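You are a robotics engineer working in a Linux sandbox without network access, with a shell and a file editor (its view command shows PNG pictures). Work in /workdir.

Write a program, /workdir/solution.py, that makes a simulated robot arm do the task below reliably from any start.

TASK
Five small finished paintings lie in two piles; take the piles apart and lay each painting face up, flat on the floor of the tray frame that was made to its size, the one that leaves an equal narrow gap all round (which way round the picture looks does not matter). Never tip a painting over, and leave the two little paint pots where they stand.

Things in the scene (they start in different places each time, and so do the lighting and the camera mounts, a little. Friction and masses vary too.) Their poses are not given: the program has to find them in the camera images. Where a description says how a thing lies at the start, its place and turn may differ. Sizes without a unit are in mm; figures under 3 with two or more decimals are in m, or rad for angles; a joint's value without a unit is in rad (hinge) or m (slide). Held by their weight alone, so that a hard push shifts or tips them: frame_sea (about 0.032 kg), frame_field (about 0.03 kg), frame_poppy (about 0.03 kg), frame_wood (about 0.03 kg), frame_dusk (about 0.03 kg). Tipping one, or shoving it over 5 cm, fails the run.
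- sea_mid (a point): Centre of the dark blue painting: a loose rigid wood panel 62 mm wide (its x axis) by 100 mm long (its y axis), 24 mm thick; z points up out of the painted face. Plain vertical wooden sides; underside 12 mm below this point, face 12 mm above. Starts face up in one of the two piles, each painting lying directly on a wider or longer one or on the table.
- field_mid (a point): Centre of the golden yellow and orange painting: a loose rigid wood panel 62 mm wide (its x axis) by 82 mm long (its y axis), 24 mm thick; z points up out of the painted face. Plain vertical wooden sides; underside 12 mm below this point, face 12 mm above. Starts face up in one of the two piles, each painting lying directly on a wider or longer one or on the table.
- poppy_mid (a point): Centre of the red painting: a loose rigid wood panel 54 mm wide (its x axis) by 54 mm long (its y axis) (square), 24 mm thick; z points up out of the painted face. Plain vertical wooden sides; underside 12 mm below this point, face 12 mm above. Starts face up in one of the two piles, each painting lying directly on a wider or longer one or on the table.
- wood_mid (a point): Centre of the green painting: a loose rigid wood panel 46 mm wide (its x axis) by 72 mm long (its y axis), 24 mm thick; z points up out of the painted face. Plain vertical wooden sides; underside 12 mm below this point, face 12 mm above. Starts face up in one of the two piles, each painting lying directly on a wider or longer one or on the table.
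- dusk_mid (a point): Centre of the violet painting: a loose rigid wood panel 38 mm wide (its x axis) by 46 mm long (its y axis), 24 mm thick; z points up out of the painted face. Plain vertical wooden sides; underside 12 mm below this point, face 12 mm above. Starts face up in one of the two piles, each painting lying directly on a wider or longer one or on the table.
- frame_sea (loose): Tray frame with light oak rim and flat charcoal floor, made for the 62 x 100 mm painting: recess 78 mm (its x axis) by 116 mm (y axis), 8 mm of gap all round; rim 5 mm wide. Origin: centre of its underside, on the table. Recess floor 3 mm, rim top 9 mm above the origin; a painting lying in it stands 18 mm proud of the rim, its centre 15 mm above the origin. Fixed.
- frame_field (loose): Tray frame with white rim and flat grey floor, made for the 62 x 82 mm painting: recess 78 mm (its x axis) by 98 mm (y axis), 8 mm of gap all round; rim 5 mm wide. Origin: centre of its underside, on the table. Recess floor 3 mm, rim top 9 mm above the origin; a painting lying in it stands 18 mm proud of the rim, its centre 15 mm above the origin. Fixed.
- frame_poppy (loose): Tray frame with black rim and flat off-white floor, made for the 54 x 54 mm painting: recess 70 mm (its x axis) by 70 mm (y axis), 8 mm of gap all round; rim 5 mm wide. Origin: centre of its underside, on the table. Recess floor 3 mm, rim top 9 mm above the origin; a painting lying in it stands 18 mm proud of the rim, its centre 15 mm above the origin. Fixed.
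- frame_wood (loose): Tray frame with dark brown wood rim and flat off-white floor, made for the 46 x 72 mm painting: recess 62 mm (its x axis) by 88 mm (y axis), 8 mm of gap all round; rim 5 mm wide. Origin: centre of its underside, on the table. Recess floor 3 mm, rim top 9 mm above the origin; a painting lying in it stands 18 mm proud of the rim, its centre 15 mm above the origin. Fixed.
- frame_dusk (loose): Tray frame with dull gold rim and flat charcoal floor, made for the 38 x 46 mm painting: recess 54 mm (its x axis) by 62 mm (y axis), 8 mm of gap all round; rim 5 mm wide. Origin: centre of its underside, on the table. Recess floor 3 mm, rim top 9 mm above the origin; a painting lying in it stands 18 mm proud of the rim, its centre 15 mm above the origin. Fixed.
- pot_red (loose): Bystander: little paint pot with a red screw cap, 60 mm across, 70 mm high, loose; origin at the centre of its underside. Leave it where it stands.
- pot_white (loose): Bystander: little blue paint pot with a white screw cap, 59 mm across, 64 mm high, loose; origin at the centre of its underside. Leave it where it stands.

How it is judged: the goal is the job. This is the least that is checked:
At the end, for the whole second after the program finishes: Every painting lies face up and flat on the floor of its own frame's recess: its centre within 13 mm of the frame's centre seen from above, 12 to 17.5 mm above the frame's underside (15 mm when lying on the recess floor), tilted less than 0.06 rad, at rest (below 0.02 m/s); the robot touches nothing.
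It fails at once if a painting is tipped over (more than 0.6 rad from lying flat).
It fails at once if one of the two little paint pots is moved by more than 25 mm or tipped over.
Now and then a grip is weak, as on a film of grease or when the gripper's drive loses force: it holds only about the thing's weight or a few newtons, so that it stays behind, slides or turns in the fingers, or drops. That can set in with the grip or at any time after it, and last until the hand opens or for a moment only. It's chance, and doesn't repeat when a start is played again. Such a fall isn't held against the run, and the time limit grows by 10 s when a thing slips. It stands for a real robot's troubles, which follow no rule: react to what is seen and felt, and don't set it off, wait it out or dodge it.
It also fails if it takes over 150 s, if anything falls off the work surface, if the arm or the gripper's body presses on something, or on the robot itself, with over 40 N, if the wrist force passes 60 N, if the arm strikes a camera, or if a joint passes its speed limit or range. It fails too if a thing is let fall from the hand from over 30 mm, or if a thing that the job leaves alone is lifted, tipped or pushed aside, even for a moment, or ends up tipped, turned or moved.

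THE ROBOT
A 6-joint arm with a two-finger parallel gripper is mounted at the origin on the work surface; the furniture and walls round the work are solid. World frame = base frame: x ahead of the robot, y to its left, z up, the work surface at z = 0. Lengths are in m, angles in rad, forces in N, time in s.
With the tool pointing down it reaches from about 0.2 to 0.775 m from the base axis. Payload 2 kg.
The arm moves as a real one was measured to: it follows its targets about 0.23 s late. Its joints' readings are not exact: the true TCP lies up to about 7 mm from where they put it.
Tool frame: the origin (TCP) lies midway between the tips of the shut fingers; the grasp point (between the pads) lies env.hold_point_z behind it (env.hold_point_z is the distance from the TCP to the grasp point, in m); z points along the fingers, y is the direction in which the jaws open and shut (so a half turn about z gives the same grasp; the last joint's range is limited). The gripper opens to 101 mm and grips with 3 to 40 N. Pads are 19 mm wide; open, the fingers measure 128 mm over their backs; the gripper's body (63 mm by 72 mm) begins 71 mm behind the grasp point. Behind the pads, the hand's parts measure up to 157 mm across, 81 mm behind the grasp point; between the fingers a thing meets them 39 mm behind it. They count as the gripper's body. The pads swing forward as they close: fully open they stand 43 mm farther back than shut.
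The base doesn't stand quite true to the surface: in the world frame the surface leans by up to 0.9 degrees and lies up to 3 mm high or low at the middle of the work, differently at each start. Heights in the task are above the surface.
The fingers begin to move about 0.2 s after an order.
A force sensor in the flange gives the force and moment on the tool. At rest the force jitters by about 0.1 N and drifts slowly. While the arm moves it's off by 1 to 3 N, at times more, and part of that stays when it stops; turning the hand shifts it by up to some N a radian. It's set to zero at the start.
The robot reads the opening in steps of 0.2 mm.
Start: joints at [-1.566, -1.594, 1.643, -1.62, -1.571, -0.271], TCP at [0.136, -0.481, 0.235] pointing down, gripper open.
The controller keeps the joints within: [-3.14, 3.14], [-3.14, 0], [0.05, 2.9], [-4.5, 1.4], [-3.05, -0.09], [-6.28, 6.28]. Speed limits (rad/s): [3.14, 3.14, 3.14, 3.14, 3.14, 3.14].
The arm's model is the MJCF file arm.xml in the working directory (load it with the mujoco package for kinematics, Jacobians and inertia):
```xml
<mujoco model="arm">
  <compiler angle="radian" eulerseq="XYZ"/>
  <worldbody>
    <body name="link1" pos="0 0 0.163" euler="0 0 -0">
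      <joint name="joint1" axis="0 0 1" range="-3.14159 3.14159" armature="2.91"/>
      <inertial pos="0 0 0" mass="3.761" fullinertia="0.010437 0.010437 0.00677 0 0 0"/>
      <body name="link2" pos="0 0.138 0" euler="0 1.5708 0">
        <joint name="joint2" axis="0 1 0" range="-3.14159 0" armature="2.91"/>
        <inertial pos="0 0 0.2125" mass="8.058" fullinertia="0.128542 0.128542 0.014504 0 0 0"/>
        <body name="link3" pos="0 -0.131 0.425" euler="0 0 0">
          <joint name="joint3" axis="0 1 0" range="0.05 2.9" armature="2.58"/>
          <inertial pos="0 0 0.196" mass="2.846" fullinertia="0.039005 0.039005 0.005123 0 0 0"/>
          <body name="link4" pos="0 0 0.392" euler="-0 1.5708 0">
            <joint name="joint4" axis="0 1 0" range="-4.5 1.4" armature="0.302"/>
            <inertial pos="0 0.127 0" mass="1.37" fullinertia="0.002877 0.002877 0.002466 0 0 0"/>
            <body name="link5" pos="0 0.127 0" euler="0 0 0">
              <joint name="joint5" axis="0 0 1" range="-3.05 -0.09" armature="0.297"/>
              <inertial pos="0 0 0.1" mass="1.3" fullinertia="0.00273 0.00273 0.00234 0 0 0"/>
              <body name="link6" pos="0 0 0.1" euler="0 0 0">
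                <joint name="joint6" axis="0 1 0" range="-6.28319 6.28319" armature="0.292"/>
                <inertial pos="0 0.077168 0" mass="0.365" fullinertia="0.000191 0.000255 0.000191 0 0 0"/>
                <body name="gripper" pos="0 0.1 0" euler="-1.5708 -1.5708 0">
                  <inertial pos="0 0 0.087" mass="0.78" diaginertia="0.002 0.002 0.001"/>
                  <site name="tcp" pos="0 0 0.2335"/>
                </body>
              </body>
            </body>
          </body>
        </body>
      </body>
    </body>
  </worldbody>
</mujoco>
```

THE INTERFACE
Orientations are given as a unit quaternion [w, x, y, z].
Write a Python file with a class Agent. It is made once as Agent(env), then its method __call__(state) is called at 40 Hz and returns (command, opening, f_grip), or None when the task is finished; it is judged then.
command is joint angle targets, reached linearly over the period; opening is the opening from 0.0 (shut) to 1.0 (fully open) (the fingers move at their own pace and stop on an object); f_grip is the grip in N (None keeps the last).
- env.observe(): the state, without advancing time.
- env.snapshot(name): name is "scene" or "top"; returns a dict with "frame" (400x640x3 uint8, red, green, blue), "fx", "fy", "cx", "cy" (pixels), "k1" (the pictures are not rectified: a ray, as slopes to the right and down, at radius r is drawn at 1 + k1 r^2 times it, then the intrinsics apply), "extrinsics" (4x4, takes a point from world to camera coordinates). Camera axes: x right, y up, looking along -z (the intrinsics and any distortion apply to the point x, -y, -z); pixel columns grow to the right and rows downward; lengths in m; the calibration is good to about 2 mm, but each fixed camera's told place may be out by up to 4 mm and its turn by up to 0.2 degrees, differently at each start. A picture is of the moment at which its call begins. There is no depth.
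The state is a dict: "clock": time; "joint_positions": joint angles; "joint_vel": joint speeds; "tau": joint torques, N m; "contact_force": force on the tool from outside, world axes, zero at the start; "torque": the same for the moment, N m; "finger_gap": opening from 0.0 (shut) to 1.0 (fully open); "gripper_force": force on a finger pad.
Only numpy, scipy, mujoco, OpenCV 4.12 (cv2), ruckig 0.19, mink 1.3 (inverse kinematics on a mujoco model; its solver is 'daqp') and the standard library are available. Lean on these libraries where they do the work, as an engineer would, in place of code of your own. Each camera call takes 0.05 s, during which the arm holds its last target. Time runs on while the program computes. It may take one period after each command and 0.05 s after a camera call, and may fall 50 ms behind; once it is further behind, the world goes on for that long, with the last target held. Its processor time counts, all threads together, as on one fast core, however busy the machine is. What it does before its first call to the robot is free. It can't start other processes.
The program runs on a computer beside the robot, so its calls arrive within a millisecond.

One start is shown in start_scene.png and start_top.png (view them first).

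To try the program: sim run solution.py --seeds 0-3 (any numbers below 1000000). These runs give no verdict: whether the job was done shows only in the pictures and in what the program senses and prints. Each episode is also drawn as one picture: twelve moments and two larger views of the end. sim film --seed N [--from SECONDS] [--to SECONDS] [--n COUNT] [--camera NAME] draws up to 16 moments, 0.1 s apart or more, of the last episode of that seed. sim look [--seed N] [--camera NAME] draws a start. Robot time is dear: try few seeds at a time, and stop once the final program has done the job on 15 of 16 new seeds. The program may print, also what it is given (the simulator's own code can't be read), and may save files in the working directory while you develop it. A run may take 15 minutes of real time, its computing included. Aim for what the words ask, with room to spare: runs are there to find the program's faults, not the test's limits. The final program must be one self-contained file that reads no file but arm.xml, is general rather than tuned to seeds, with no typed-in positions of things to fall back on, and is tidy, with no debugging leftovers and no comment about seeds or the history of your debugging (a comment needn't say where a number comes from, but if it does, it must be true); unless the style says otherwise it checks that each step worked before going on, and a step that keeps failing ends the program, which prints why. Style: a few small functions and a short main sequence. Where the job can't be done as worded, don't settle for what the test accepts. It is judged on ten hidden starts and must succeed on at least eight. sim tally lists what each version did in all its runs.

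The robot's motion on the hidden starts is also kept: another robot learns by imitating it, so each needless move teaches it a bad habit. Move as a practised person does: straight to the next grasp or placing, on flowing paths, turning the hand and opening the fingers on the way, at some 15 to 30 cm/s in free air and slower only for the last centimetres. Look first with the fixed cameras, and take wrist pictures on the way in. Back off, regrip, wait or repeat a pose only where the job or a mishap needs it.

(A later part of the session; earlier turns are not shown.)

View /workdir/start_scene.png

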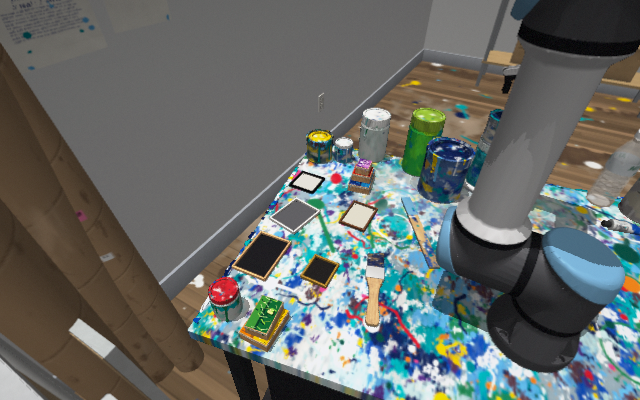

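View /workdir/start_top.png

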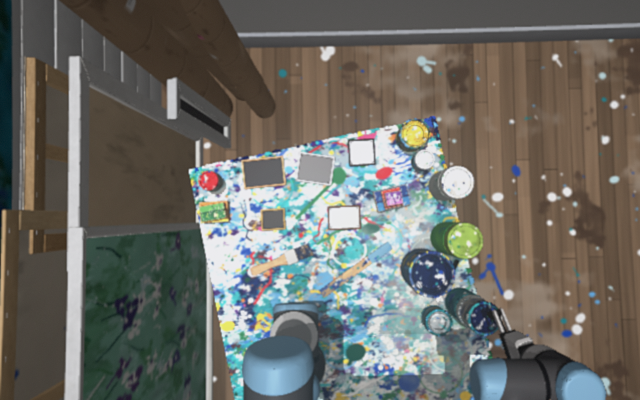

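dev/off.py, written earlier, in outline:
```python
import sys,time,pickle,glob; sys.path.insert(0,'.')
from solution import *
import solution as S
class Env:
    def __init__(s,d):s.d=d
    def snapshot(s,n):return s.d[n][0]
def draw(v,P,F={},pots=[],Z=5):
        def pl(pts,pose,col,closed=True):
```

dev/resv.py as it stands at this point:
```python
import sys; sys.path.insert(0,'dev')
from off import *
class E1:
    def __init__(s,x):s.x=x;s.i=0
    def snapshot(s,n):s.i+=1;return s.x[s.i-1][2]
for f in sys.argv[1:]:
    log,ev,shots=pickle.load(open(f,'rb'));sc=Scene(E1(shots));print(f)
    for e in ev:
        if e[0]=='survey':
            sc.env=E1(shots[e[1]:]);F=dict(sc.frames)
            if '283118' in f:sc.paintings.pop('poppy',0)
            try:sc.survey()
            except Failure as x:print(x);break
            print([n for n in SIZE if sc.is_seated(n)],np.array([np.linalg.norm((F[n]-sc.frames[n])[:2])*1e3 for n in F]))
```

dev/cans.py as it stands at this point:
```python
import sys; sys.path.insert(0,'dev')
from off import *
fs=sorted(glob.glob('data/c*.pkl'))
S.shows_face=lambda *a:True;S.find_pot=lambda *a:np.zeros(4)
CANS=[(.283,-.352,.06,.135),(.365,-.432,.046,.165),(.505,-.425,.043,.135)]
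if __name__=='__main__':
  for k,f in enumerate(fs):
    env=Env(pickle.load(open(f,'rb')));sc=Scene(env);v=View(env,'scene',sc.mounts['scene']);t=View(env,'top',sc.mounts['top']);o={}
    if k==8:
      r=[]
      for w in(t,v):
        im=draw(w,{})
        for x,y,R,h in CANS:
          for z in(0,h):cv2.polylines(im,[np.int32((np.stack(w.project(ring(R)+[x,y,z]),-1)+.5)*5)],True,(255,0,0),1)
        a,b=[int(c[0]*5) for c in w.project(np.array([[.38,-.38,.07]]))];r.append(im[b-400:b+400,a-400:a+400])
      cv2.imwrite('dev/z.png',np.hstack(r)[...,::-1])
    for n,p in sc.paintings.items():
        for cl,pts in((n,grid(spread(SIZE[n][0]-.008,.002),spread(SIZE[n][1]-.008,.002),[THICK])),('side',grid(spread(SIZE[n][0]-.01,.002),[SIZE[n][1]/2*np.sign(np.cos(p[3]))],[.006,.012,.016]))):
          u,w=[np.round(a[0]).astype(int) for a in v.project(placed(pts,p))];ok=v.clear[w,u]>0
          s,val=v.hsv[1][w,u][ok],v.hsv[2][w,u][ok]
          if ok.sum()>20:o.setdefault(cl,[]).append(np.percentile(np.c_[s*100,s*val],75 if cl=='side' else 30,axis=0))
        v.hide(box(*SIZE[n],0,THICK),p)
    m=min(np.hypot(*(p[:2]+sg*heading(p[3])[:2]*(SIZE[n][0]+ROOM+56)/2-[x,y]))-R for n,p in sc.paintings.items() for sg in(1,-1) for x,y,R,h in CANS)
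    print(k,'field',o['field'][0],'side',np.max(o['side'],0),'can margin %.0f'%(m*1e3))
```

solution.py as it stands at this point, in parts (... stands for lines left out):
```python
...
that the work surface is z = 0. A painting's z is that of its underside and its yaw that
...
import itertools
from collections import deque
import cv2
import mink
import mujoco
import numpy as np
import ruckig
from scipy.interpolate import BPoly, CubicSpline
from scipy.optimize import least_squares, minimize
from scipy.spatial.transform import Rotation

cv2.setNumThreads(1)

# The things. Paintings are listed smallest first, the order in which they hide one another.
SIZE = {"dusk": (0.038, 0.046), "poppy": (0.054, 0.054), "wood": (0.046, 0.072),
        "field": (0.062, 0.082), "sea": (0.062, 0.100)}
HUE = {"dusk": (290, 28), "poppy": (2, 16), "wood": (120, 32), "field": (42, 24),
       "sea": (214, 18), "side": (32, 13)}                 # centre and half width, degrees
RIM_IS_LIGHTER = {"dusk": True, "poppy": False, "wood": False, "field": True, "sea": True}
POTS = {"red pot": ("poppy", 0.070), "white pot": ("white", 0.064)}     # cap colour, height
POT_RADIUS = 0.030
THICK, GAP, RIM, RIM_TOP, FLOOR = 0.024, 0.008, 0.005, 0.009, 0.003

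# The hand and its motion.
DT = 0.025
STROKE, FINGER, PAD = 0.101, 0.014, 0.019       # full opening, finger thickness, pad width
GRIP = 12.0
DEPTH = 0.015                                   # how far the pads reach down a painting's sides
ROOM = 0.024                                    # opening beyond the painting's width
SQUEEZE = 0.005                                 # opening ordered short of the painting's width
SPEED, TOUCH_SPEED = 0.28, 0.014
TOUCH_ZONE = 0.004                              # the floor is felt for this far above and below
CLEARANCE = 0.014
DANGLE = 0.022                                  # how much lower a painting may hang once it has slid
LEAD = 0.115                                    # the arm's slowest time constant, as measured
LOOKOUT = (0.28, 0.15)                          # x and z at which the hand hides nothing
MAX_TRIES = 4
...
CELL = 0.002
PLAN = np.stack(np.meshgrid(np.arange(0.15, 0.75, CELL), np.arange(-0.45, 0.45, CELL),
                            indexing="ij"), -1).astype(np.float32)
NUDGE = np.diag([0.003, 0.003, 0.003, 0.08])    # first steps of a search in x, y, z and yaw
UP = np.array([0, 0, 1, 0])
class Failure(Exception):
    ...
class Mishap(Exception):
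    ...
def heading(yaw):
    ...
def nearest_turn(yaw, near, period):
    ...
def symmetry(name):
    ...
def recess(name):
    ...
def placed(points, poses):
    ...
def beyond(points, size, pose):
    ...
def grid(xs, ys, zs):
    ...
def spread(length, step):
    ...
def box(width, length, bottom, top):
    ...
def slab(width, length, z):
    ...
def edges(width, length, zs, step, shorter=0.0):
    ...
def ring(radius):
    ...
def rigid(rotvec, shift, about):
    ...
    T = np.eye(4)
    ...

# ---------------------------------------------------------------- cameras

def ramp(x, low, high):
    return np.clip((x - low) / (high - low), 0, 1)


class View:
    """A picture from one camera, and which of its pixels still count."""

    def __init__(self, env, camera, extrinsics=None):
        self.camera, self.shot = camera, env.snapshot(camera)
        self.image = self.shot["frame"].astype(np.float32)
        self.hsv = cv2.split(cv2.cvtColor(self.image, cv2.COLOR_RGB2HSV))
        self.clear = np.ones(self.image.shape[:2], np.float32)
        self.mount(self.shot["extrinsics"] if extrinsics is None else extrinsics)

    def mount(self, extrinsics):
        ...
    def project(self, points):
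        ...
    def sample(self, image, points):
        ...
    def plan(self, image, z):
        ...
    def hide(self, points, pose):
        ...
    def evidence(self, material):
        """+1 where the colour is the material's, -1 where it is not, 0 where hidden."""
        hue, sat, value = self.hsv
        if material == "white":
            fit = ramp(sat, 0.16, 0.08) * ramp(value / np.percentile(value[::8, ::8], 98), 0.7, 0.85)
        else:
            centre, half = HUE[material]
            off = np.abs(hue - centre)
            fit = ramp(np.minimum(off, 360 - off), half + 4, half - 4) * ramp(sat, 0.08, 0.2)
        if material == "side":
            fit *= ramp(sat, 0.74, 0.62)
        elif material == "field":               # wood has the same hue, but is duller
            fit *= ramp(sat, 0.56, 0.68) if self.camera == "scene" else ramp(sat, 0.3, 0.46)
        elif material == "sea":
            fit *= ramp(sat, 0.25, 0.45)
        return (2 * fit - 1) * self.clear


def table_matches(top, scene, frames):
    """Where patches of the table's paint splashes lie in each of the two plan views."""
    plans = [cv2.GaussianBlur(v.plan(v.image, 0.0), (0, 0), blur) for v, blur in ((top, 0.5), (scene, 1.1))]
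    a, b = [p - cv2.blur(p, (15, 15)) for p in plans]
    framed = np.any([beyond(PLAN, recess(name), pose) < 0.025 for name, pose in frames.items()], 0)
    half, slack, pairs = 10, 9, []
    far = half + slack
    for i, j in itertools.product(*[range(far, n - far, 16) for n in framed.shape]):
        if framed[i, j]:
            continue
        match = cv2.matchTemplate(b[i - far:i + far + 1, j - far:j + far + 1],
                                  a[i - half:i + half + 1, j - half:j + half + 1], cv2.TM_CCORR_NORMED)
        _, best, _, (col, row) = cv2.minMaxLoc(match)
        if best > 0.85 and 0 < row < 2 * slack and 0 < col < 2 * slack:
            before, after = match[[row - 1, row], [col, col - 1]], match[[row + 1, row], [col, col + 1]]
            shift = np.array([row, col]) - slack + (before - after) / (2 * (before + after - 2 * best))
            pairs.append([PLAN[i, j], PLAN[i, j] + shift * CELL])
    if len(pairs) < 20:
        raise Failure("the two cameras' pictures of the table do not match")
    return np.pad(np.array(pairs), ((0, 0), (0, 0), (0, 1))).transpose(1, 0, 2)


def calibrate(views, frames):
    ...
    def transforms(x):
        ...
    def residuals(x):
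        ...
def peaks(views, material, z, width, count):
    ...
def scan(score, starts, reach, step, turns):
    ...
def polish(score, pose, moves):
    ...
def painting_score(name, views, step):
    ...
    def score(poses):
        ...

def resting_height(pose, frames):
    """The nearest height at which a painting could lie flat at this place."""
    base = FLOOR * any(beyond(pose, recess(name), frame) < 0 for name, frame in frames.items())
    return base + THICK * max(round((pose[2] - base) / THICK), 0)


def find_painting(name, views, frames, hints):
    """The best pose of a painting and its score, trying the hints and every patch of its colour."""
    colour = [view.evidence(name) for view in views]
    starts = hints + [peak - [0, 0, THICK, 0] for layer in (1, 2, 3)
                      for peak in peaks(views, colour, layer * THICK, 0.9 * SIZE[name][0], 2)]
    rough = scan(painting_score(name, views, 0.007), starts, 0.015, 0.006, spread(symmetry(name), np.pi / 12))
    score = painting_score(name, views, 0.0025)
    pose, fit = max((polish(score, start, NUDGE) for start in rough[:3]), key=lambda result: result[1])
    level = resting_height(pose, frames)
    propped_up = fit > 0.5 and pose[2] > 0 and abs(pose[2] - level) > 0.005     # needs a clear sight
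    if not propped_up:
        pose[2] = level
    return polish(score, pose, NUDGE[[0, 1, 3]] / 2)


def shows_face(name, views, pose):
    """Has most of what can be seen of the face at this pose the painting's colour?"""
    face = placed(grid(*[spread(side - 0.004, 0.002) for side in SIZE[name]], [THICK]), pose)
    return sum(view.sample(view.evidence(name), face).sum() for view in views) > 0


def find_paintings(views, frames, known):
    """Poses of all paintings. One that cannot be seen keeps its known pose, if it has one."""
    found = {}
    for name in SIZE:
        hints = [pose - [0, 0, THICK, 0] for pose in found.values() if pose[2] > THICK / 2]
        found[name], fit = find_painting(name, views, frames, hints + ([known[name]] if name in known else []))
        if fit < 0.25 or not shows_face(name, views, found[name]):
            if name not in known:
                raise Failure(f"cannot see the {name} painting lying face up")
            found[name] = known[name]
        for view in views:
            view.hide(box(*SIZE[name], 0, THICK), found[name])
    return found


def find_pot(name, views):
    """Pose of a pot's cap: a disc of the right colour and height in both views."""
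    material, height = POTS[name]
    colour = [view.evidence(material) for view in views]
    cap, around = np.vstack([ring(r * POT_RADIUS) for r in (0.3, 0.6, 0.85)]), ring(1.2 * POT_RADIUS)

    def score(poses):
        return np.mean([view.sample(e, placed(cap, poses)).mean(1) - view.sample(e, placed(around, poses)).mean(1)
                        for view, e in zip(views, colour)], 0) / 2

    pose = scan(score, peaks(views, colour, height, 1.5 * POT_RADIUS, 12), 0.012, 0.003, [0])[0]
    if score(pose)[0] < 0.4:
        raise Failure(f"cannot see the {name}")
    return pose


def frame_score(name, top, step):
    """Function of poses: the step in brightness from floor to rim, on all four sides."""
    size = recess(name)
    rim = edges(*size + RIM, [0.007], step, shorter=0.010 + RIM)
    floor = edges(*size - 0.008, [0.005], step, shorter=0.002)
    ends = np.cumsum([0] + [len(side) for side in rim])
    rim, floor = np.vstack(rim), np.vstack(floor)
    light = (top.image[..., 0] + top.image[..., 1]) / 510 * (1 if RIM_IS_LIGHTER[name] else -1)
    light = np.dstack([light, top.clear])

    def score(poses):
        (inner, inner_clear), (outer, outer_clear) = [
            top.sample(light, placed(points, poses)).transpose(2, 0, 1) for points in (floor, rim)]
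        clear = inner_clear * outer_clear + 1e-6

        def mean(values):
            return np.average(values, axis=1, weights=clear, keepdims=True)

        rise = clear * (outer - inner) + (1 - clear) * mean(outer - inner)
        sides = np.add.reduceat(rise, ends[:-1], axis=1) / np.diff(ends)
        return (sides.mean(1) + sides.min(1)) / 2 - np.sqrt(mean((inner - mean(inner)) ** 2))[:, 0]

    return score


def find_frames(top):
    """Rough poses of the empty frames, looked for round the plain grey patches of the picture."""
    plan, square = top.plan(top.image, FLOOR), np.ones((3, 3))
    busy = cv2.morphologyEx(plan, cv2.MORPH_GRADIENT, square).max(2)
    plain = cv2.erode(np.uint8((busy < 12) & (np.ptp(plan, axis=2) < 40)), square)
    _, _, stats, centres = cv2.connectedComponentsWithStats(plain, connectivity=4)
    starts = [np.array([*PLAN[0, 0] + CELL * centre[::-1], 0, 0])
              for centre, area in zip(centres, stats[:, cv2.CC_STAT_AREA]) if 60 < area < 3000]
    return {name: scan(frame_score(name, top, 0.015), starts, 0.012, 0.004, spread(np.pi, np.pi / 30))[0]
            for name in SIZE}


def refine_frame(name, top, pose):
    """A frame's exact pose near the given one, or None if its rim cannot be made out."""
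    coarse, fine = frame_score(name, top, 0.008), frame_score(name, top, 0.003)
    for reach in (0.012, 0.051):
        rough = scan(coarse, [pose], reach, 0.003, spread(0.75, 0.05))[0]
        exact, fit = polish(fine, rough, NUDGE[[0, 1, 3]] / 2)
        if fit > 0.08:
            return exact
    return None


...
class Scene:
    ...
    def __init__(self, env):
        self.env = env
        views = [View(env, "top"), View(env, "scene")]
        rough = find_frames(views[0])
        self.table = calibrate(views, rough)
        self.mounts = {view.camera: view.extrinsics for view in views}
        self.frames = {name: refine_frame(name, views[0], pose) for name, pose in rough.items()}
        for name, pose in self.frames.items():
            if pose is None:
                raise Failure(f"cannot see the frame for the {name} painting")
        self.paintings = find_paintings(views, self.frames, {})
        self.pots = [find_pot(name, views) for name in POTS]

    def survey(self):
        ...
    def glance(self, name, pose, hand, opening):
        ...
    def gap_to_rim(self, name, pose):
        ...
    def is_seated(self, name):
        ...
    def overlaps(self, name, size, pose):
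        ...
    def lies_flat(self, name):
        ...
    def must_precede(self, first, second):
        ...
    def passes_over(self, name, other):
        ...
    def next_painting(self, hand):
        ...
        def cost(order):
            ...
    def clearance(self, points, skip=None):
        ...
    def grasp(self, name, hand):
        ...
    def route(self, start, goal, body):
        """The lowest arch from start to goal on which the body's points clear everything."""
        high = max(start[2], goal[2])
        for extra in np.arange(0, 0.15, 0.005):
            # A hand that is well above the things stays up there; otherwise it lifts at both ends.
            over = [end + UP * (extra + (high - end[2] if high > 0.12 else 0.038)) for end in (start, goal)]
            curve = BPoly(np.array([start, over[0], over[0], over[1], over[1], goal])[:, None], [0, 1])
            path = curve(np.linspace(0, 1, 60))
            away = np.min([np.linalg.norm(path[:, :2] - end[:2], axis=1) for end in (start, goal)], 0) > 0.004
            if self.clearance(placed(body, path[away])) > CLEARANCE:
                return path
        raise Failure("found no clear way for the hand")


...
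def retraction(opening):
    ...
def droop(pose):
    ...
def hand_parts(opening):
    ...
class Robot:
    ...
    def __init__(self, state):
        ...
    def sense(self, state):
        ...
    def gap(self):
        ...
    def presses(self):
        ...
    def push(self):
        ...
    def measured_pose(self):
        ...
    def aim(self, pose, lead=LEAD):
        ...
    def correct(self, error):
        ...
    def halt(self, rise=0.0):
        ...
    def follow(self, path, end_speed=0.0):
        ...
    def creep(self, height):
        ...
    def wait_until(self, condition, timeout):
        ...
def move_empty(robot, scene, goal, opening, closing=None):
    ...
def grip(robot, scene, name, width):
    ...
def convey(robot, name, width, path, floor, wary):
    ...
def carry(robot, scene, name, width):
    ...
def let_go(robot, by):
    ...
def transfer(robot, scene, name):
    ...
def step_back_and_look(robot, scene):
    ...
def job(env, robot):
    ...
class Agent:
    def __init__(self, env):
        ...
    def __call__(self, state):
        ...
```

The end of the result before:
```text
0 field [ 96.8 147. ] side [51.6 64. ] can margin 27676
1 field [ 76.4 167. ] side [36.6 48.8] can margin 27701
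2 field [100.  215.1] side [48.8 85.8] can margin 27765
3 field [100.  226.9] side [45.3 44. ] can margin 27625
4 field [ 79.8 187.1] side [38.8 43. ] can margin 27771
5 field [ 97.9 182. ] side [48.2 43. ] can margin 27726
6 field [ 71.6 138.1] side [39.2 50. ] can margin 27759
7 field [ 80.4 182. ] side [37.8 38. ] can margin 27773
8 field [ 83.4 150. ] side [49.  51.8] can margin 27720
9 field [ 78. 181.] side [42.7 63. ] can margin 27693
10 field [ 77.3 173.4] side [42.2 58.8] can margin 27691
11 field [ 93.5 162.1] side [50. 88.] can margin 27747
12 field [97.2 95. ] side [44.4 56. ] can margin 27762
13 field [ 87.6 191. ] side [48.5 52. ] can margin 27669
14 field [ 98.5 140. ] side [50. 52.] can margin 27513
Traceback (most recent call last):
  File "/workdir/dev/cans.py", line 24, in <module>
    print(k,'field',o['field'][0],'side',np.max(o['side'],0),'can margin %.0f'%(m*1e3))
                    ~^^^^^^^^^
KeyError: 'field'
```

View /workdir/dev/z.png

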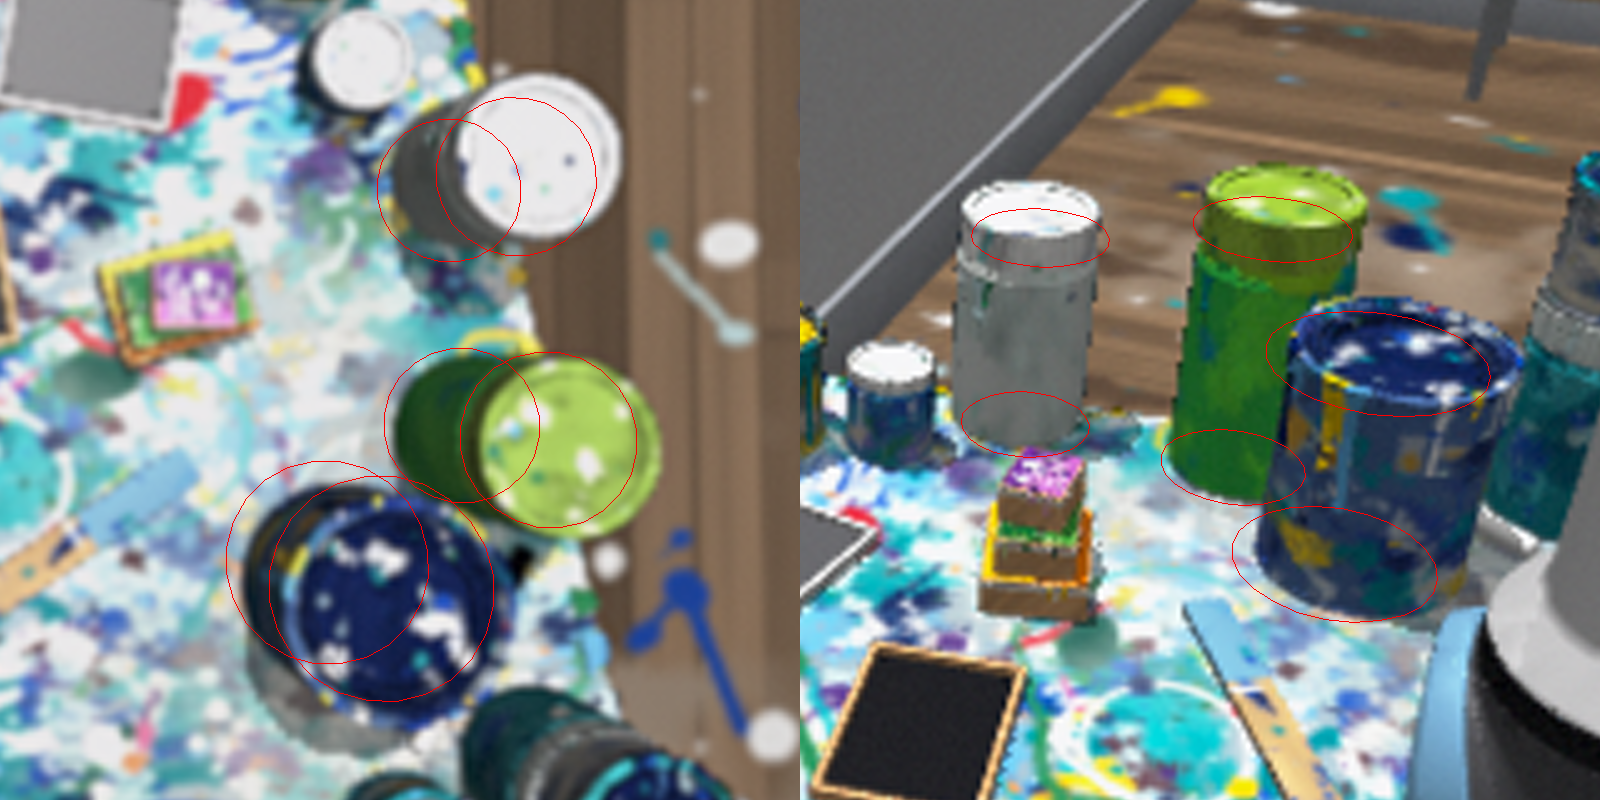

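```bash
cd /workdir; sed -i 's/^CANS=.*/CANS=[(.268,-.365,.063,.145),(.362,-.44,.049,.19),(.51,-.43,.042,.17)]/; s/ROOM+56/ROOM+.06/; s/ok.sum()>20/ok.sum()>8/; s/spread(SIZE\[n\]\[0\]-.008,.002),spread(SIZE\[n\]\[1\]-.008,.002)/spread(SIZE[n][0]-.006,.002),spread(SIZE[n][1]-.006,.002)/; s/o\[.field.\]\[0\]/o.get("field",[0])[0]/' dev/cans.py; python dev/cans.py
```

```text
0 field [ 97.1 159. ] side [51.6 64. ] can margin 43
1 field [ 76.3 167. ] side [36.6 48.8] can margin 72
2 field [100. 218.] side [48.8 85.8] can margin 116
3 field [100. 227.] side [45.3 44. ] can margin 54
4 field [ 79.7 188. ] side [38.8 43. ] can margin 75
5 field [ 94.1 179. ] side [48.2 43. ] can margin 59
6 field [ 71.6 139. ] side [39.2 50. ] can margin 89
7 field [ 80.4 182. ] side [37.8 38. ] can margin 72
8 field [ 83.1 143. ] side [49.  51.8] can margin 68
9 field [ 78. 184.] side [42.7 63. ] can margin 62
10 field [ 77.2 173. ] side [42.2 58.8] can margin 65
11 field [ 87.3 152. ] side [50. 88.] can margin 74
12 field [94.9 95. ] side [44.4 56. ] can margin 73
13 field [ 87.6 186. ] side [48.5 52. ] can margin 96
14 field [ 91.6 136. ] side [50. 52.] can margin 49
15 field [ 88.9 209.4] side [47. 42.] can margin 74
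16 field [ 89.2 187. ] side [50.  61.8] can margin 148
17 field [ 82.7 188. ] side [43.3 46. ] can margin 49
18 field [100. 168.] side [48.8 59.8] can margin 44
19 field [ 96.3 196. ] side [49.5 66.8] can margin 60
20 field [100. 206.] side [50. 66.] can margin 35
21 field [ 99. 203.] side [100. 205.] can margin 83
22 field [ 94.3 164.1] side [53.3 62. ] can margin 52
Traceback (most recent call last):
  File "/workdir/dev/cans.py", line 8, in <module>
    env=Env(pickle.load(open(f,'rb')));sc=Scene(env);v=View(env,'scene',sc.mounts['scene']);t=View(env,'top',sc.mounts['top']);o={}
                                          ~~~~~^^^^^
  File "/workdir/solution.py", line 418, in __init__
    self.paintings = find_paintings(views, self.frames, {})
                     ~~~~~~~~~~~~~~^^^^^^^^^^^^^^^^^^^^^^^^
  File "/workdir/solution.py", line 332, in find_paintings
    raise Failure(f"cannot see the {name} painting lying face up")
solution.Failure: cannot see the sea painting lying face up
```

```bash
cd /workdir; python - <<'E'
s=open('solution.py').read()
def R(a,b):
    global s
    assert s.count(a)==1,a
    s=s.replace(a,b)
def B(a,b,new):
    global s
    i=s.index(a);j=s.index(b,i);s=s[:i]+new+s[j:]
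B("        if material == \"white\":","\n\n\ndef table_matches",'''        fit = ramp(sat, 0.08, 0.2)
        if material == "white":                 # in sun or shade: colourless, and the lightest thing near
            lightest = cv2.dilate(value, np.ones((5, 5)))
            return (2 * (1 - fit) * ramp(value / (lightest + 1), 0.65, 0.85) - 1) * self.clear
        centre, half = HUE[material]
        off = np.abs(hue - centre)
        fit *= ramp(np.minimum(off, 360 - off), half + 4, half - 4)
        if material in ("field", "side"):       # one hue, but the paint is purer or, under glare, stronger
            purity = (0.58, 0.7) if self.camera == "scene" else (0.3, 0.46)
            vivid = np.maximum(ramp(sat, *purity), ramp(sat * value, 90, 110))
            fit *= vivid if material == "field" else 1 - vivid
        elif material == "sea":
            fit *= ramp(sat, 0.25, 0.45)
        return (2 * fit - 1) * self.clear''')
R("return sum(view.sample(view.evidence(name), face).sum() for view in views) > 0","return any(view.sample(view.evidence(name), face).sum() > 0 for view in views)")
R('"""Has most of what can be seen of the face at this pose the painting\'s colour?"""','"""In either view, has most of what shows of the face at this pose the painting\'s colour?"""')
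R('''POTS = {"red pot": ("poppy", 0.070), "white pot": ("white", 0.064)}     # cap colour, height''','''POTS = [("poppy", None, 0.070), ("white", "blue", 0.064)]  # colour of cap, colour of body, height''')
R('''"side": (32, 13)}                 #''','''"side": (32, 13), "blue": (205, 30)}   #''')
B("def find_pot(","def frame_score",'''def find_pot(views, cap_colour, body_colour, height):
    """Pose of a pot's cap, a disc that both views show at its height; None if there is none."""
    colour = [view.evidence(cap_colour) for view in views]
    cap, around = np.vstack([ring(r * POT_RADIUS) for r in (0.3, 0.6, 0.85)]), ring(1.2 * POT_RADIUS)
    body = np.vstack([ring(0.6 * POT_RADIUS) - [0, 0, drop * height] for drop in (0.7, 0.9)])
    scene, painted = views[-1], views[-1].evidence(body_colour) if body_colour else None

    def score(poses):
        disc = np.mean([view.sample(e, placed(cap, poses)).mean(1) - view.sample(e, placed(around, poses)).mean(1)
                        for view, e in zip(views, colour)], 0) / 2
        return disc if painted is None else 0.7 * disc + 0.3 * scene.sample(painted, placed(body, poses)).mean(1)

    pose = scan(score, peaks(views, colour, height, 1.5 * POT_RADIUS, 25), 0.012, 0.003, [0])[0]
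    LOG.append([score(p)[0] for p in scan(score, peaks(views, colour, height, 1.5 * POT_RADIUS, 25), 0.012, 0.003, [0]) if p is pose or np.linalg.norm(p-pose)>.03][0]);LOG.append(score(pose)[0])
    return pose if score(pose)[0] > 0.0 else None


''')
R("self.pots = [find_pot(name, views) for name in POTS]","self.pots = [pose for pot in POTS if (pose := find_pot(views, *pot)) is not None]")
R("        for extra in np.arange(0, 0.15, 0.005):\n","        least = 0 if len(self.pots) == len(POTS) else 0.07      # an unseen pot may stand anywhere\n        for extra in np.arange(least, 0.15, 0.005):\n")
B("    light = (top.image","\n\n\ndef find_frames",'''    light = np.log(top.image[..., 0] + top.image[..., 1] + 40) * (1 if RIM_IS_LIGHTER[name] else -1)
    maps = np.dstack([light, top.clear])

    def score(poses):
        (inner, inner_clear), (outer, outer_clear) = [
            top.sample(maps, placed(points, poses)).transpose(2, 0, 1) for points in (floor, rim)]
        clear = inner_clear * outer_clear + 1e-6
        rise = np.clip(outer - inner, -0.5, 0.5)
        rise = clear * rise + (1 - clear) * np.average(rise, 1, clear, keepdims=True)
        sides = np.add.reduceat(rise, ends[:-1], axis=1) / np.diff(ends)
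        uneven = np.average(np.abs(np.diff(inner)), 1, clear[:, 1:] * clear[:, :-1])
        return (sides.mean(1) + sides.min(1)) / 2 - uneven

    return score''')
R("if 60 < area < 3000]","if 120 < area < 3000]")
R("starts, 0.012, 0.004, spread(np.pi, np.pi / 30))[0]\n","starts, SIZE[name][1] / 4, 0.005,\n                       spread(symmetry(name), np.pi / 30))[0]\n")
s+="LOG=[]\n"
open('solution.py','w').write(s)
E
cat > dev/rob.py <<'E'
import sys,copy; sys.path.insert(0,'dev')
from off import *
from multiprocessing import Pool
fs=sorted(glob.glob('data/c*.pkl'))
def spoil(d,sc,rng):
    d=copy.deepcopy(d);c=np.array([rng.uniform(.42,.6),rng.uniform(-.35,.25)]);n=heading(rng.uniform(0,7))[:2];w=rng.uniform(.03,.1);k=rng.uniform(.5,.65)
    for cam in('top','scene'):
        v=View(Env(d),cam,sc.mounts[cam]);m=np.zeros((400,640),'f4');t=np.array([-n[1],n[0]])
        P=np.array([[*(c+a*w*n+b*.25*t),0.004] for a,b in((1,1),(1,-1),(-1,-1),(-1,1))])
        cv2.fillConvexPoly(m,np.int32(np.stack(v.project(P),-1)),1);m=cv2.GaussianBlur(m,(0,0),.8)
        im=v.image*(1-(1-k)*m[...,None])
        g=np.array(v.project(np.array([[rng.uniform(.4,.6),rng.uniform(-.3,.25),0]]))).ravel();Y,X=np.mgrid[:400,:640]
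        a=rng.uniform(0,.3)*np.exp(-((X-g[0])**2+(Y-g[1])**2)/2/50**2)[...,None]*(rng.random()<.4)
        d[cam][0]['frame']=np.uint8(im*(1-a)+255*a)
    return d
def err(A,B):return max((np.linalg.norm((A[n]-B[n])[:3])*1e3,abs(nearest_turn(A[n][3]-B[n][3],0,symmetry(n)))*57,n) for n in A)
def one(k):
    d=pickle.load(open(fs[k],'rb'));S.LOG.clear();t=time.process_time()
    try:sc=Scene(Env(d))
    except Failure as e:return '%d %s'%(k,e)
    t=time.process_time()-t;top=View(Env(d),'top',sc.mounts['top'])
    o='%2d %.2fs pots %s %s fr %s'%(k,t,np.array(S.LOG)*100,(np.array(sc.pots)[:,:2].ravel()*1e3).round(),(np.array([frame_score(n,top,.003)(p)[0] for n,p in sc.frames.items()])*100).round())
    rng=np.random.default_rng(k)
    for _ in range(3):
        try:s2=Scene(Env(spoil(d,sc,rng)))
        except Failure as e:o+=' [%s]'%e;continue
        for tag,e in(('F',err(sc.frames,s2.frames)),('P',err(sc.paintings,s2.paintings))):
            if e[0]>2.5 or e[1]>4:o+=' [%s %.1f %.1f %s]'%(tag,*e)
        if len(s2.pots)<2:o+=' [nopot]'
        elif np.abs(np.array(s2.pots)-sc.pots).max()>.008:o+=' [POT %.2f]'%S.LOG[-1]
    return o
if __name__=='__main__':
    for o in Pool(4).map(one,range(len(fs))):print(o)
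E
export OMP_NUM_THREADS=1 OPENBLAS_NUM_THREADS=1; python dev/rob.py; python dev/cans.py | tail -13
```

```text
 0 1.17s pots [25.  94.5 20.  73.5] [ 549.  239.  574. -355.] fr [46. 48. 48. 47. 47.]
 1 1.07s pots [25.2 90.5 24.4 74.4] [ 548.  230.  565. -361.] fr [48. 49. 46. 48. 48.]
 2 1.12s pots [25.1 90.7 40.5 63.5] [ 545.  209.  563. -341.] fr [46. 48. 46. 47. 43.]
 3 1.23s pots [23.1 90.9 19.  76.1] [ 537.  264.  582. -365.] fr [47. 49. 49. 37. 48.]
 4 1.16s pots [27.1 88.3 34.8 79.4] [ 540.  224.  581. -365.] fr [47. 49. 43. 33. 48.]
 5 1.27s pots [26.3 88.3 18.4 81.4] [ 553.  230.  566. -353.] fr [47. 49. 46. 23. 46.] [F 216.5 19.8 field] [F 228.0 18.4 field]
 6 1.17s pots [26.9 89.5 29.  80.2] [ 558.  238.  586. -367.] fr [46. 48. 43. 22. 49.] [cannot see the field painting lying face up] [F 210.4 2.6 field]
 7 1.11s pots [24.8 88.  18.5 76.6] [ 551.  220.  587. -366.] fr [47. 48. 48. 31. 48.]
 8 1.19s pots [31.1 88.8 24.9 75.9] [ 555.  235.  576. -362.] fr [48. 48. 48. 29. 47.] [F 188.5 18.3 field]
 9 1.31s pots [25.3 91.2 31.1 59.2] [ 545.  236.  574. -372.] fr [47. 49. 47. 24. 48.] [F 175.7 7.2 field]
10 1.09s pots [25.6 90.2 19.2 81.2] [ 547.  224.  572. -348.] fr [48. 49. 47. 46. 49.]
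11 1.10s pots [23.8 90.4 21.  71.2] [ 532.  206.  540. -340.] fr [47. 47. 47. 47. 47.]
12 1.19s pots [24.2 90.4 24.5 69.5] [ 529.  212.  578. -361.] fr [46. 48. 47. 48. 48.]
13 1.13s pots [28.3 88.2 34.2 63.8] [ 526.  235.  567. -371.] fr [47. 49. 48. 32. 48.] [F 167.5 8.4 field]
14 1.26s pots [23.8 91.1 38.2 81.7] [ 525.  253.  558. -334.] fr [45. 49. 46. 29. 48.]
15 1.24s pots [26.8 88.  22.1 76.8] [ 536.  197.  570. -357.] fr [47. 49. 48. 35. 47.]
16 1.10s pots [27.1 91.3 33.4 80.3] [ 539.  252.  572. -372.] fr [48. 49. 48. 41. 49.] [F 282.0 7.5 field]
17 1.24s pots [25.5 86.7 35.5 78.5] [ 545.  223.  576. -361.] fr [47. 49. 48. 24. 48.] [F 193.1 10.3 field]
18 1.16s pots [24.3 88.  27.1 63.4] [ 550.  225.  574. -373.] fr [47. 48. 48. 40. 45.] [F 2.6 0.8 sea]
19 1.20s pots [23.6 88.1 26.1 69.3] [ 555.  223.  551. -332.] fr [47. 47. 45. 46. 45.]
20 1.15s pots [24.8 90.8 21.3 81.4] [ 546.  221.  564. -357.] fr [48. 48. 48. 43. 48.]
21 1.07s pots [22.4 92.  25.7 81.8] [ 541.  232.  569. -354.] fr [46. 48. 44. 47. 48.]
22 1.02s pots [25.9 91.1 19.4 55.6] [ 523.  224.  586. -358.] fr [48. 47. 44. 48. 44.] [POT 0.56]
23 cannot see the field painting lying face up
24 1.11s pots [27.1 87.5 24.6 66.3] [ 552.  224.  583. -362.] fr [46. 48. 47. 48. 46.]
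25 1.19s pots [23.3 89.2 31.  80.4] [ 511.  220.  573. -374.] fr [40. 49. 46. 29. 47.]
26 1.22s pots [28.4 86.4 39.8 84.3] [ 527.  255.  580. -361.] fr [49. 48. 48. 26. 47.] [F 430.2 0.9 poppy]
27 1.25s pots [28.6 89.6 39.7 76. ] [ 535.  238.  554. -349.] fr [47. 48. 42. 27. 48.] [F 163.4 10.2 field] [F 163.4 9.6 field]
28 1.23s pots [25.9 88.5 33.7 71.7] [ 555.  231.  569. -372.] fr [45. 49. 45. 28. 48.]
29 1.25s pots [28.7 91.9 26.5 53.7] [ 521.  214.  571. -373.] fr [46. 47. 48. 48. 47.]
30 1.16s pots [29.8 87.6 25.6 75.5] [ 537.  238.  580. -367.] fr [47. 48. 48. 42. 47.] [P 5.8 11.3 sea]
31 1.16s pots [23.2 83.3 43.9 75.2] [ 426.  196.  566. -363.] fr [42. 49. 46. 24. 47.] [F 139.8 3.3 field]
32 1.24s pots [23.6 88.4 38.4 64. ] [ 554.  235.  568. -353.] fr [46. 48. 44. 27. 48.] [F 185.0 6.3 field]
33 1.18s pots [23.5 91.4 22.3 73.6] [ 532.  210.  579. -363.] fr [49. 48. 45. 46. 48.]
34 1.11s pots [25.3 90.8 20.8 75.3] [ 517.  250.  580. -372.] fr [42. 49. 46. 39. 48.] [F 178.6 1.1 field]
35 1.08s pots [28.  92.1 42.  80.9] [ 539.  246.  571. -339.] fr [48. 48. 47. 48. 46.] [F 2.9 2.4 poppy]
10 field [ 77.2 173. ] side [42.4 59. ] can margin 65
11 field [ 82.8 149.2] side [50.  87.8] can margin 74
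12 field [94.9 95. ] side [44.4 56. ] can margin 73
13 field [ 84.1 186. ] side [48.5 52. ] can margin 96
14 field [ 89.5 136. ] side [50. 49.] can margin 49
15 field [ 82.6 199.5] side [47. 42.] can margin 75
16 field [ 90.2 187. ] side [55.9 62. ] can margin 148
17 field [ 82.6 185. ] side [43.3 46. ] can margin 50
18 field [100.  167.6] side [48.7 60. ] can margin 44
19 field [ 96.3 196. ] side [49.5 66.8] can margin 59
20 field [100. 206.] side [50. 66.] can margin 35
21 field [ 96.3 193. ] side [100. 205.] can margin 83
22 field [ 94.7 164.6] side [53.2 62. ] can margin 52
Traceback (most recent call last):
  File "/workdir/dev/cans.py", line 8, in <module>
    env=Env(pickle.load(open(f,'rb')));sc=Scene(env);v=View(env,'scene',sc.mounts['scene']);t=View(env,'top',sc.mounts['top']);o={}
                                          ~~~~~^^^^^
  File "/workdir/solution.py", line 419, in __init__
    self.paintings = find_paintings(views, self.frames, {})
                     ~~~~~~~~~~~~~~^^^^^^^^^^^^^^^^^^^^^^^^
  File "/workdir/solution.py", line 333, in find_paintings
    raise Failure(f"cannot see the {name} painting lying face up")
solution.Failure: cannot see the sea painting lying face up
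```

```bash
cd /workdir; python - <<'E'
s=open('solution.py').read()
def B(a,b,new):
    global s
    i=s.index(a);j=s.index(b,i);s=s[:i]+new+s[j:]
B("    return {name: scan(frame_score","\n\n\ndef refine_frame",'''    fits, found = [], {}
    for name in SIZE:
        score = frame_score(name, top, 0.015)
        poses = scan(score, starts, SIZE[name][1] / 4, 0.005, spread(symmetry(name), np.pi / 30))
        fits += [(fit, name, pose) for pose, fit in (polish(score, p, NUDGE[[0, 1, 3]] / 2) for p in poses[:3])]
    for _, name, pose in sorted(fits, key=lambda fit: -fit[0]):         # surest first, one frame to a place
        if name not in found and all(beyond(pose, recess(key), found[key]) > 0 for key in found):
            found[name] = pose
    return found''')
s=s.replace('''        self.frames = {name: refine_frame(name, views[0], pose) for name, pose in rough.items()}
        for name, pose in self.frames.items():
            if pose is None:
''','''        self.frames = {name: refine_frame(name, views[0], pose) for name, pose in rough.items()}
        for name in SIZE:
            if self.frames.get(name) is None:
''').replace("    if not starts:","")
open('solution.py','w').write(s)
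E
cat > dev/one.py <<'E'
import sys; sys.path.insert(0,'dev')
from off import *
fs=sorted(glob.glob('data/c*.pkl'))
env=Env(pickle.load(open(fs[int(sys.argv[1])],'rb')));P={};fp=S.find_painting
def f(n,*a):r=fp(n,*a);P[n]=r[0];print(n,r[0]*1e3,r[1]);f.v=a[0];return r
S.find_painting=f
try:Scene(env)
except Failure as e:print(e)
rows=[]
for c in([.41,.19],[.42,-.32]):
  r=[]
  for v in f.v:
    v.clear[:]=1;u,w=[int(a[0]*5) for a in v.project(np.array([[*c,.03]]))];h=200
    e=cv2.resize(np.uint8(np.dstack([v.evidence(m) for m in('field','side','sea')])*127+127),None,fx=5,fy=5,interpolation=0)
    r+=[im[w-h:w+h,u-h:u+h] for im in(draw(v,P),e)]
  rows.append(np.hstack(r))
cv2.imwrite('dev/z.png',np.vstack(rows)[...,::-1])
u,w=[int(a[0]) for a in v.project(np.array([[.41,.19,.03]]))];print(v.shot['frame'][w:w+26,u-6])
E
python dev/one.py 23
```

View /workdir/dev/z.png

```text
dusk [  418.7  -311.2    48.  -2015.5] 0.6762730574732544
poppy [ 419.4 -307.1   24.  -420.4] 0.40712536380138
wood [ 417.7  193.8   24.  -185.5] 0.5443605349043446
field [ 415.3 -308.9    0.  1089.4] 0.2779359605069773
cannot see the field painting lying face up
[[ 79  98  89]
 [ 83 119  95]
 [ 84 105  89]
 [110 152  99]
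 [112 165  99]
 [ 95 143  98]
 [ 86 128  99]
 [ 86 126  97]
 [ 90 131 102]
 [ 92 131 101]
 [142 184 135]
 [106 152 114]
 [ 94 131 103]
 [139 146 117]
 [178 159 131]
 [129 128 117]
 [126 125 115]
 [122 116 107]
 [120 114 105]
 [120 115 105]
 [120 116 106]
 [124 117 107]
 [202 167  99]
 [230 190  94]
 [230 191  96]
 [209 171 104]]
```

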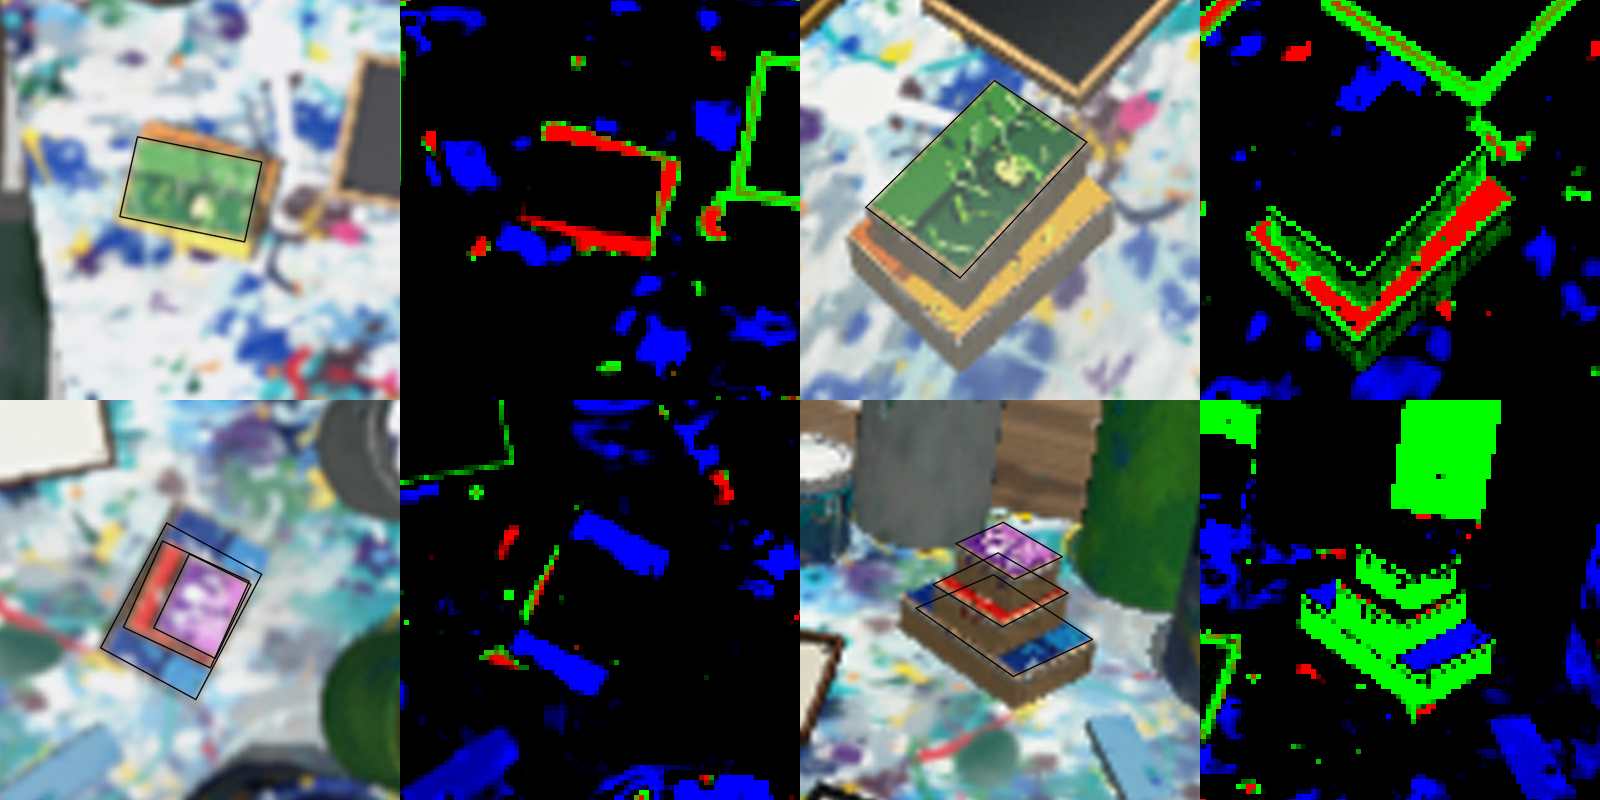

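```bash
cd /workdir; python - <<'E'
s=open('solution.py').read()
def R(a,b):
    global s
    assert s.count(a)==1,a
    s=s.replace(a,b)
R('''        self.hsv = cv2.split(cv2.cvtColor(self.image, cv2.COLOR_RGB2HSV))
''','''        self.hsv = cv2.split(cv2.cvtColor(without_glare(self.image), cv2.COLOR_RGB2HSV))
''')
R('''class View:''','''def without_glare(image):
    """The picture less its veil of glare, which shows in how light the darkest nearby colour is."""
    darkest = cv2.erode(np.minimum.reduce(cv2.split(image)), np.ones((51, 51)))
    veil = np.clip(cv2.blur(darkest, (25, 25)) - 25, 0, 80)
    return np.maximum(image - veil[..., None], 0)


class View:''')
R('''    pose, fit = max((polish(score, start, NUDGE) for start in rough[:3]), key=lambda result: result[1])
''','''    pose, fit = max((polish(score, start, NUDGE) for start in rough[:4]),
                    key=lambda result: (shows_face(name, views, colour, result[0]), result[1]))
''')
R("    return polish(score, pose, NUDGE[[0, 1, 3]] / 2)\n","    pose, fit = polish(score, pose, NUDGE[[0, 1, 3]] / 2)\n    return pose if fit > 0.2 and shows_face(name, views, colour, pose) else None\n")
R('"""The best pose of a painting and its score, trying the hints and every patch of its colour."""','"""Pose of a painting, looked for at the hints and at patches of its colour; None if unseen."""')
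i=s.index("def shows_face");j=s.index("def find_paintings");s=s[:i]+s[j:]
R("def find_painting(name",'''def shows_face(name, views, colour, pose):
    """In either view, has most of what shows of the face at this pose the painting's colour?"""
    face = placed(grid(*[spread(side - 0.004, 0.002) for side in SIZE[name]], [THICK]), pose)
    return any(view.sample(evidence, face).sum() > 0 for view, evidence in zip(views, colour))


def find_painting(name''')
R("found[name], fit = find_painting(","found[name] = find_painting(")
R("        if fit < 0.25 or not shows_face(name, views, found[name]):","        if found[name] is None:")
R("score(pose)[0] > 0.0 else","score(pose)[0] > 0.5 else")
open('solution.py','w').write(s)
E
python dev/rob.py; python dev/cans.py | tail -13; python dev/resv.py logs/old/r283118*.pkl logs/r*.pkl
```

```text
 0 1.37s pots [25.  94.5 20.  73.5] [ 549.  239.  574. -355.] fr [47. 48. 48. 46. 46.]
 1 1.30s pots [25.  90.5 24.3 74.5] [ 548.  230.  565. -359.] fr [49. 48. 48. 46. 48.]
 2 1.27s pots [25.1 90.8 40.5 63.6] [ 545.  209.  563. -341.] fr [48. 43. 46. 47. 46.]
 3 1.49s pots [22.9 90.9 18.9 76.1] [ 537.  264.  582. -365.] fr [49. 49. 48. 47. 37.]
 4 1.45s pots [26.7 88.3 35.  79.4] [ 540.  224.  581. -365.] fr [49. 48. 47. 44. 33.] [F 1.4 4.9 dusk]
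 5 1.36s pots [26.2 88.4 18.4 81.4] [ 553.  230.  566. -353.] fr [49. 46. 47. 46. 23.]
 6 1.36s pots [27.3 89.7 30.1 80.6] [ 558.  238.  586. -367.] fr [49. 48. 46. 43. 22.]
 7 1.33s pots [24.8 87.9 18.5 76.6] [ 551.  220.  587. -366.] fr [48. 47. 48. 48. 31.]
 8 1.32s pots [31.2 88.7 24.2 75.8] [ 555.  235.  576. -362.] fr [48. 48. 48. 47. 29.]
 9 1.50s pots [25.5 91.2 31.2 59.3] [ 545.  236.  574. -372.] fr [49. 48. 47. 47. 24.]
10 1.36s pots [25.3 90.3 18.8 81.2] [ 547.  224.  572. -347.] fr [49. 49. 48. 47. 46.]
11 1.25s pots [23.8 90.5 21.1 71.1] [ 532.  206.  540. -340.] fr [47. 47. 47. 47. 47.]
12 1.33s pots [24.5 90.3 23.5 69.7] [ 529.  212.  578. -361.] fr [48. 48. 47. 46. 48.]
13 1.31s pots [27.5 88.2 34.4 63.8] [ 526.  235.  567. -371.] fr [49. 47. 48. 48. 32.]
14 1.38s pots [24.  91.4 38.2 82.7] [ 525.  253.  558. -333.] fr [49. 46. 48. 45. 29.]
15 1.38s pots [27.  88.  21.7 76.8] [ 536.  197.  570. -357.] fr [47. 48. 49. 47. 35.]
16 1.24s pots [27.1 91.3 33.4 80.3] [ 539.  252.  572. -372.] fr [48. 49. 49. 48. 41.]
17 1.42s pots [25.4 86.6 34.8 78.5] [ 545.  223.  576. -361.] fr [49. 48. 48. 47. 24.]
18 1.38s pots [24.3 88.  27.2 63.4] [ 550.  225.  574. -373.] fr [48. 48. 45. 47. 40.]
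19 1.33s pots [23.8 88.1 26.1 69.3] [ 555.  223.  551. -332.] fr [45. 48. 47. 46. 45.]
20 1.30s pots [24.8 90.8 21.3 81.5] [ 546.  221.  564. -357.] fr [48. 48. 48. 48. 43.]
21 1.24s pots [22.7 92.  25.6 81.8] [ 541.  232.  569. -354.] fr [48. 46. 47. 48. 44.]
22 1.31s pots [26.5 91.1 23.4 55.6] [ 523.  224.  586. -358.] fr [44. 48. 47. 48. 44.] [POT 0.56] [F 2.9 0.8 sea]
23 1.27s pots [22.9 90.  24.9 79.2] [ 548.  218.  568. -369.] fr [48. 49. 47. 47. 36.] [cannot see the field painting lying face up] [cannot see the field painting lying face up]
24 1.27s pots [27.2 87.5 24.6 66.3] [ 552.  224.  583. -362.] fr [46. 48. 47. 48. 46.]
25 1.40s pots [23.3 89.2 31.1 80.9] [ 511.  220.  574. -374.] fr [46. 49. 47. 40. 29.]
26 1.43s pots [28.4 86.4 39.8 84.3] [ 527.  255.  580. -361.] fr [47. 49. 48. 48. 26.] [cannot see the frame for the poppy painting]
27 1.35s pots [28.6 89.6 39.7 76. ] [ 535.  238.  554. -349.] fr [48. 42. 48. 47. 20.] [cannot see the frame for the field painting]
28 1.41s pots [25.6 88.2 32.7 73.9] [ 555.  231.  569. -372.] fr [49. 48. 45. 45. 28.]
29 1.44s pots [27.5 91.6 26.5 54. ] [ 521.  214.  571. -373.] fr [48. 46. 48. 47. 47.]
30 1.39s pots [31.2 87.6 26.1 75.5] [ 537.  238.  580. -367.] fr [47. 48. 48. 47. 42.] [P 5.8 11.2 sea] [P 3.0 0.6 field] [P 2.9 0.3 field]
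31 1.33s pots [23.1 83.4 44.  75.2] [ 426.  196.  566. -363.] fr [49. 46. 47. 42. 24.]
32 1.42s pots [23.9 88.4 26.4 64. ] [ 554.  235.  568. -353.] fr [48. 46. 48. 44. 27.]
33 1.37s pots [23.6 91.5 21.8 74.1] [ 532.  210.  579. -363.] fr [48. 49. 45. 48. 46.]
34 1.31s pots [25.4 91.  17.9 76.1] [ 517.  250.  580. -372.] fr [49. 48. 46. 42. 39.]
35 1.26s pots [28.4 92.3 42.  80.8] [ 539.  246.  571. -339.] fr [48. 48. 46. 48. 47.] [F 2.9 1.9 poppy]
10 field [ 84.4 173. ] side [47. 59.] can margin 65
11 field [ 81.6 145. ] side [50. 88.] can margin 74
12 field [94.2 94. ] side [44.4 56. ] can margin 73
13 field [ 81.1 181.8] side [48.5 52. ] can margin 96
14 field [ 89.5 140. ] side [50.  50.5] can margin 49
15 field [ 89.5 222. ] side [47. 42.] can margin 75
16 field [ 90.6 185.5] side [55.9 70. ] can margin 148
17 field [ 82.6 185. ] side [43.3 46.8] can margin 50
18 field [100. 168.] side [48.8 60. ] can margin 44
19 field [ 96.4 196. ] side [49.5 66.8] can margin 59
20 field [100. 206.] side [50. 66.] can margin 35
21 field [ 99.  203.4] side [100. 205.] can margin 83
22 field [ 94.7 164.6] side [53.1 62. ] can margin 52
logs/old/r2831180437.pkl
['dusk'] [0.  6.8 1.7 0.  0. ]
['dusk'] [0.  0.1 0.3 0.  0. ]
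['dusk'] [0.  0.  0.2 0.  0. ]
['dusk'] [0.  0.2 0.5 0.  0. ]
logs/r3060188529.pkl
['dusk'] [0.1 0.8 0.1 0.1 0. ]
['dusk', 'wood', 'field', 'sea'] [0.7 0.4 1.4 1.7 0.4]
logs/r3064116852.pkl
['dusk', 'poppy', 'wood'] [1.3 0.5 1.5 1.6 1.9]
['dusk', 'poppy', 'wood'] [0.6 0.3 0.  0.4 0.5]
['dusk', 'poppy', 'wood', 'field', 'sea'] [0.  1.2 0.  0.1 1.9]
logs/r3064996688.pkl
[] [0.7 0.1 0.1 0.  0.1]
[] [0.  0.  1.2 0.  0. ]
['dusk', 'poppy', 'wood', 'field', 'sea'] [0.5 1.4 2.3 0.5 1.2]
logs/r3065353153.pkl
[] [0.1 0.1 0.1 0.  0. ]
['dusk'] [0.1 0.1 0.  1.  0.1]
['dusk', 'poppy', 'wood', 'field', 'sea'] [0.2 1.1 0.4 0.  0.8]
Traceback (most recent call last):
  File "/workdir/dev/cans.py", line 8, in <module>
    env=Env(pickle.load(open(f,'rb')));sc=Scene(env);v=View(env,'scene',sc.mounts['scene']);t=View(env,'top',sc.mounts['top']);o={}
                                          ~~~~~^^^^^
  File "/workdir/solution.py", line 434, in __init__
    self.paintings = find_paintings(views, self.frames, {})
                     ~~~~~~~~~~~~~~^^^^^^^^^^^^^^^^^^^^^^^^
  File "/workdir/solution.py", line 342, in find_paintings
    raise Failure(f"cannot see the {name} painting lying face up")
solution.Failure: cannot see the sea painting lying face up
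```

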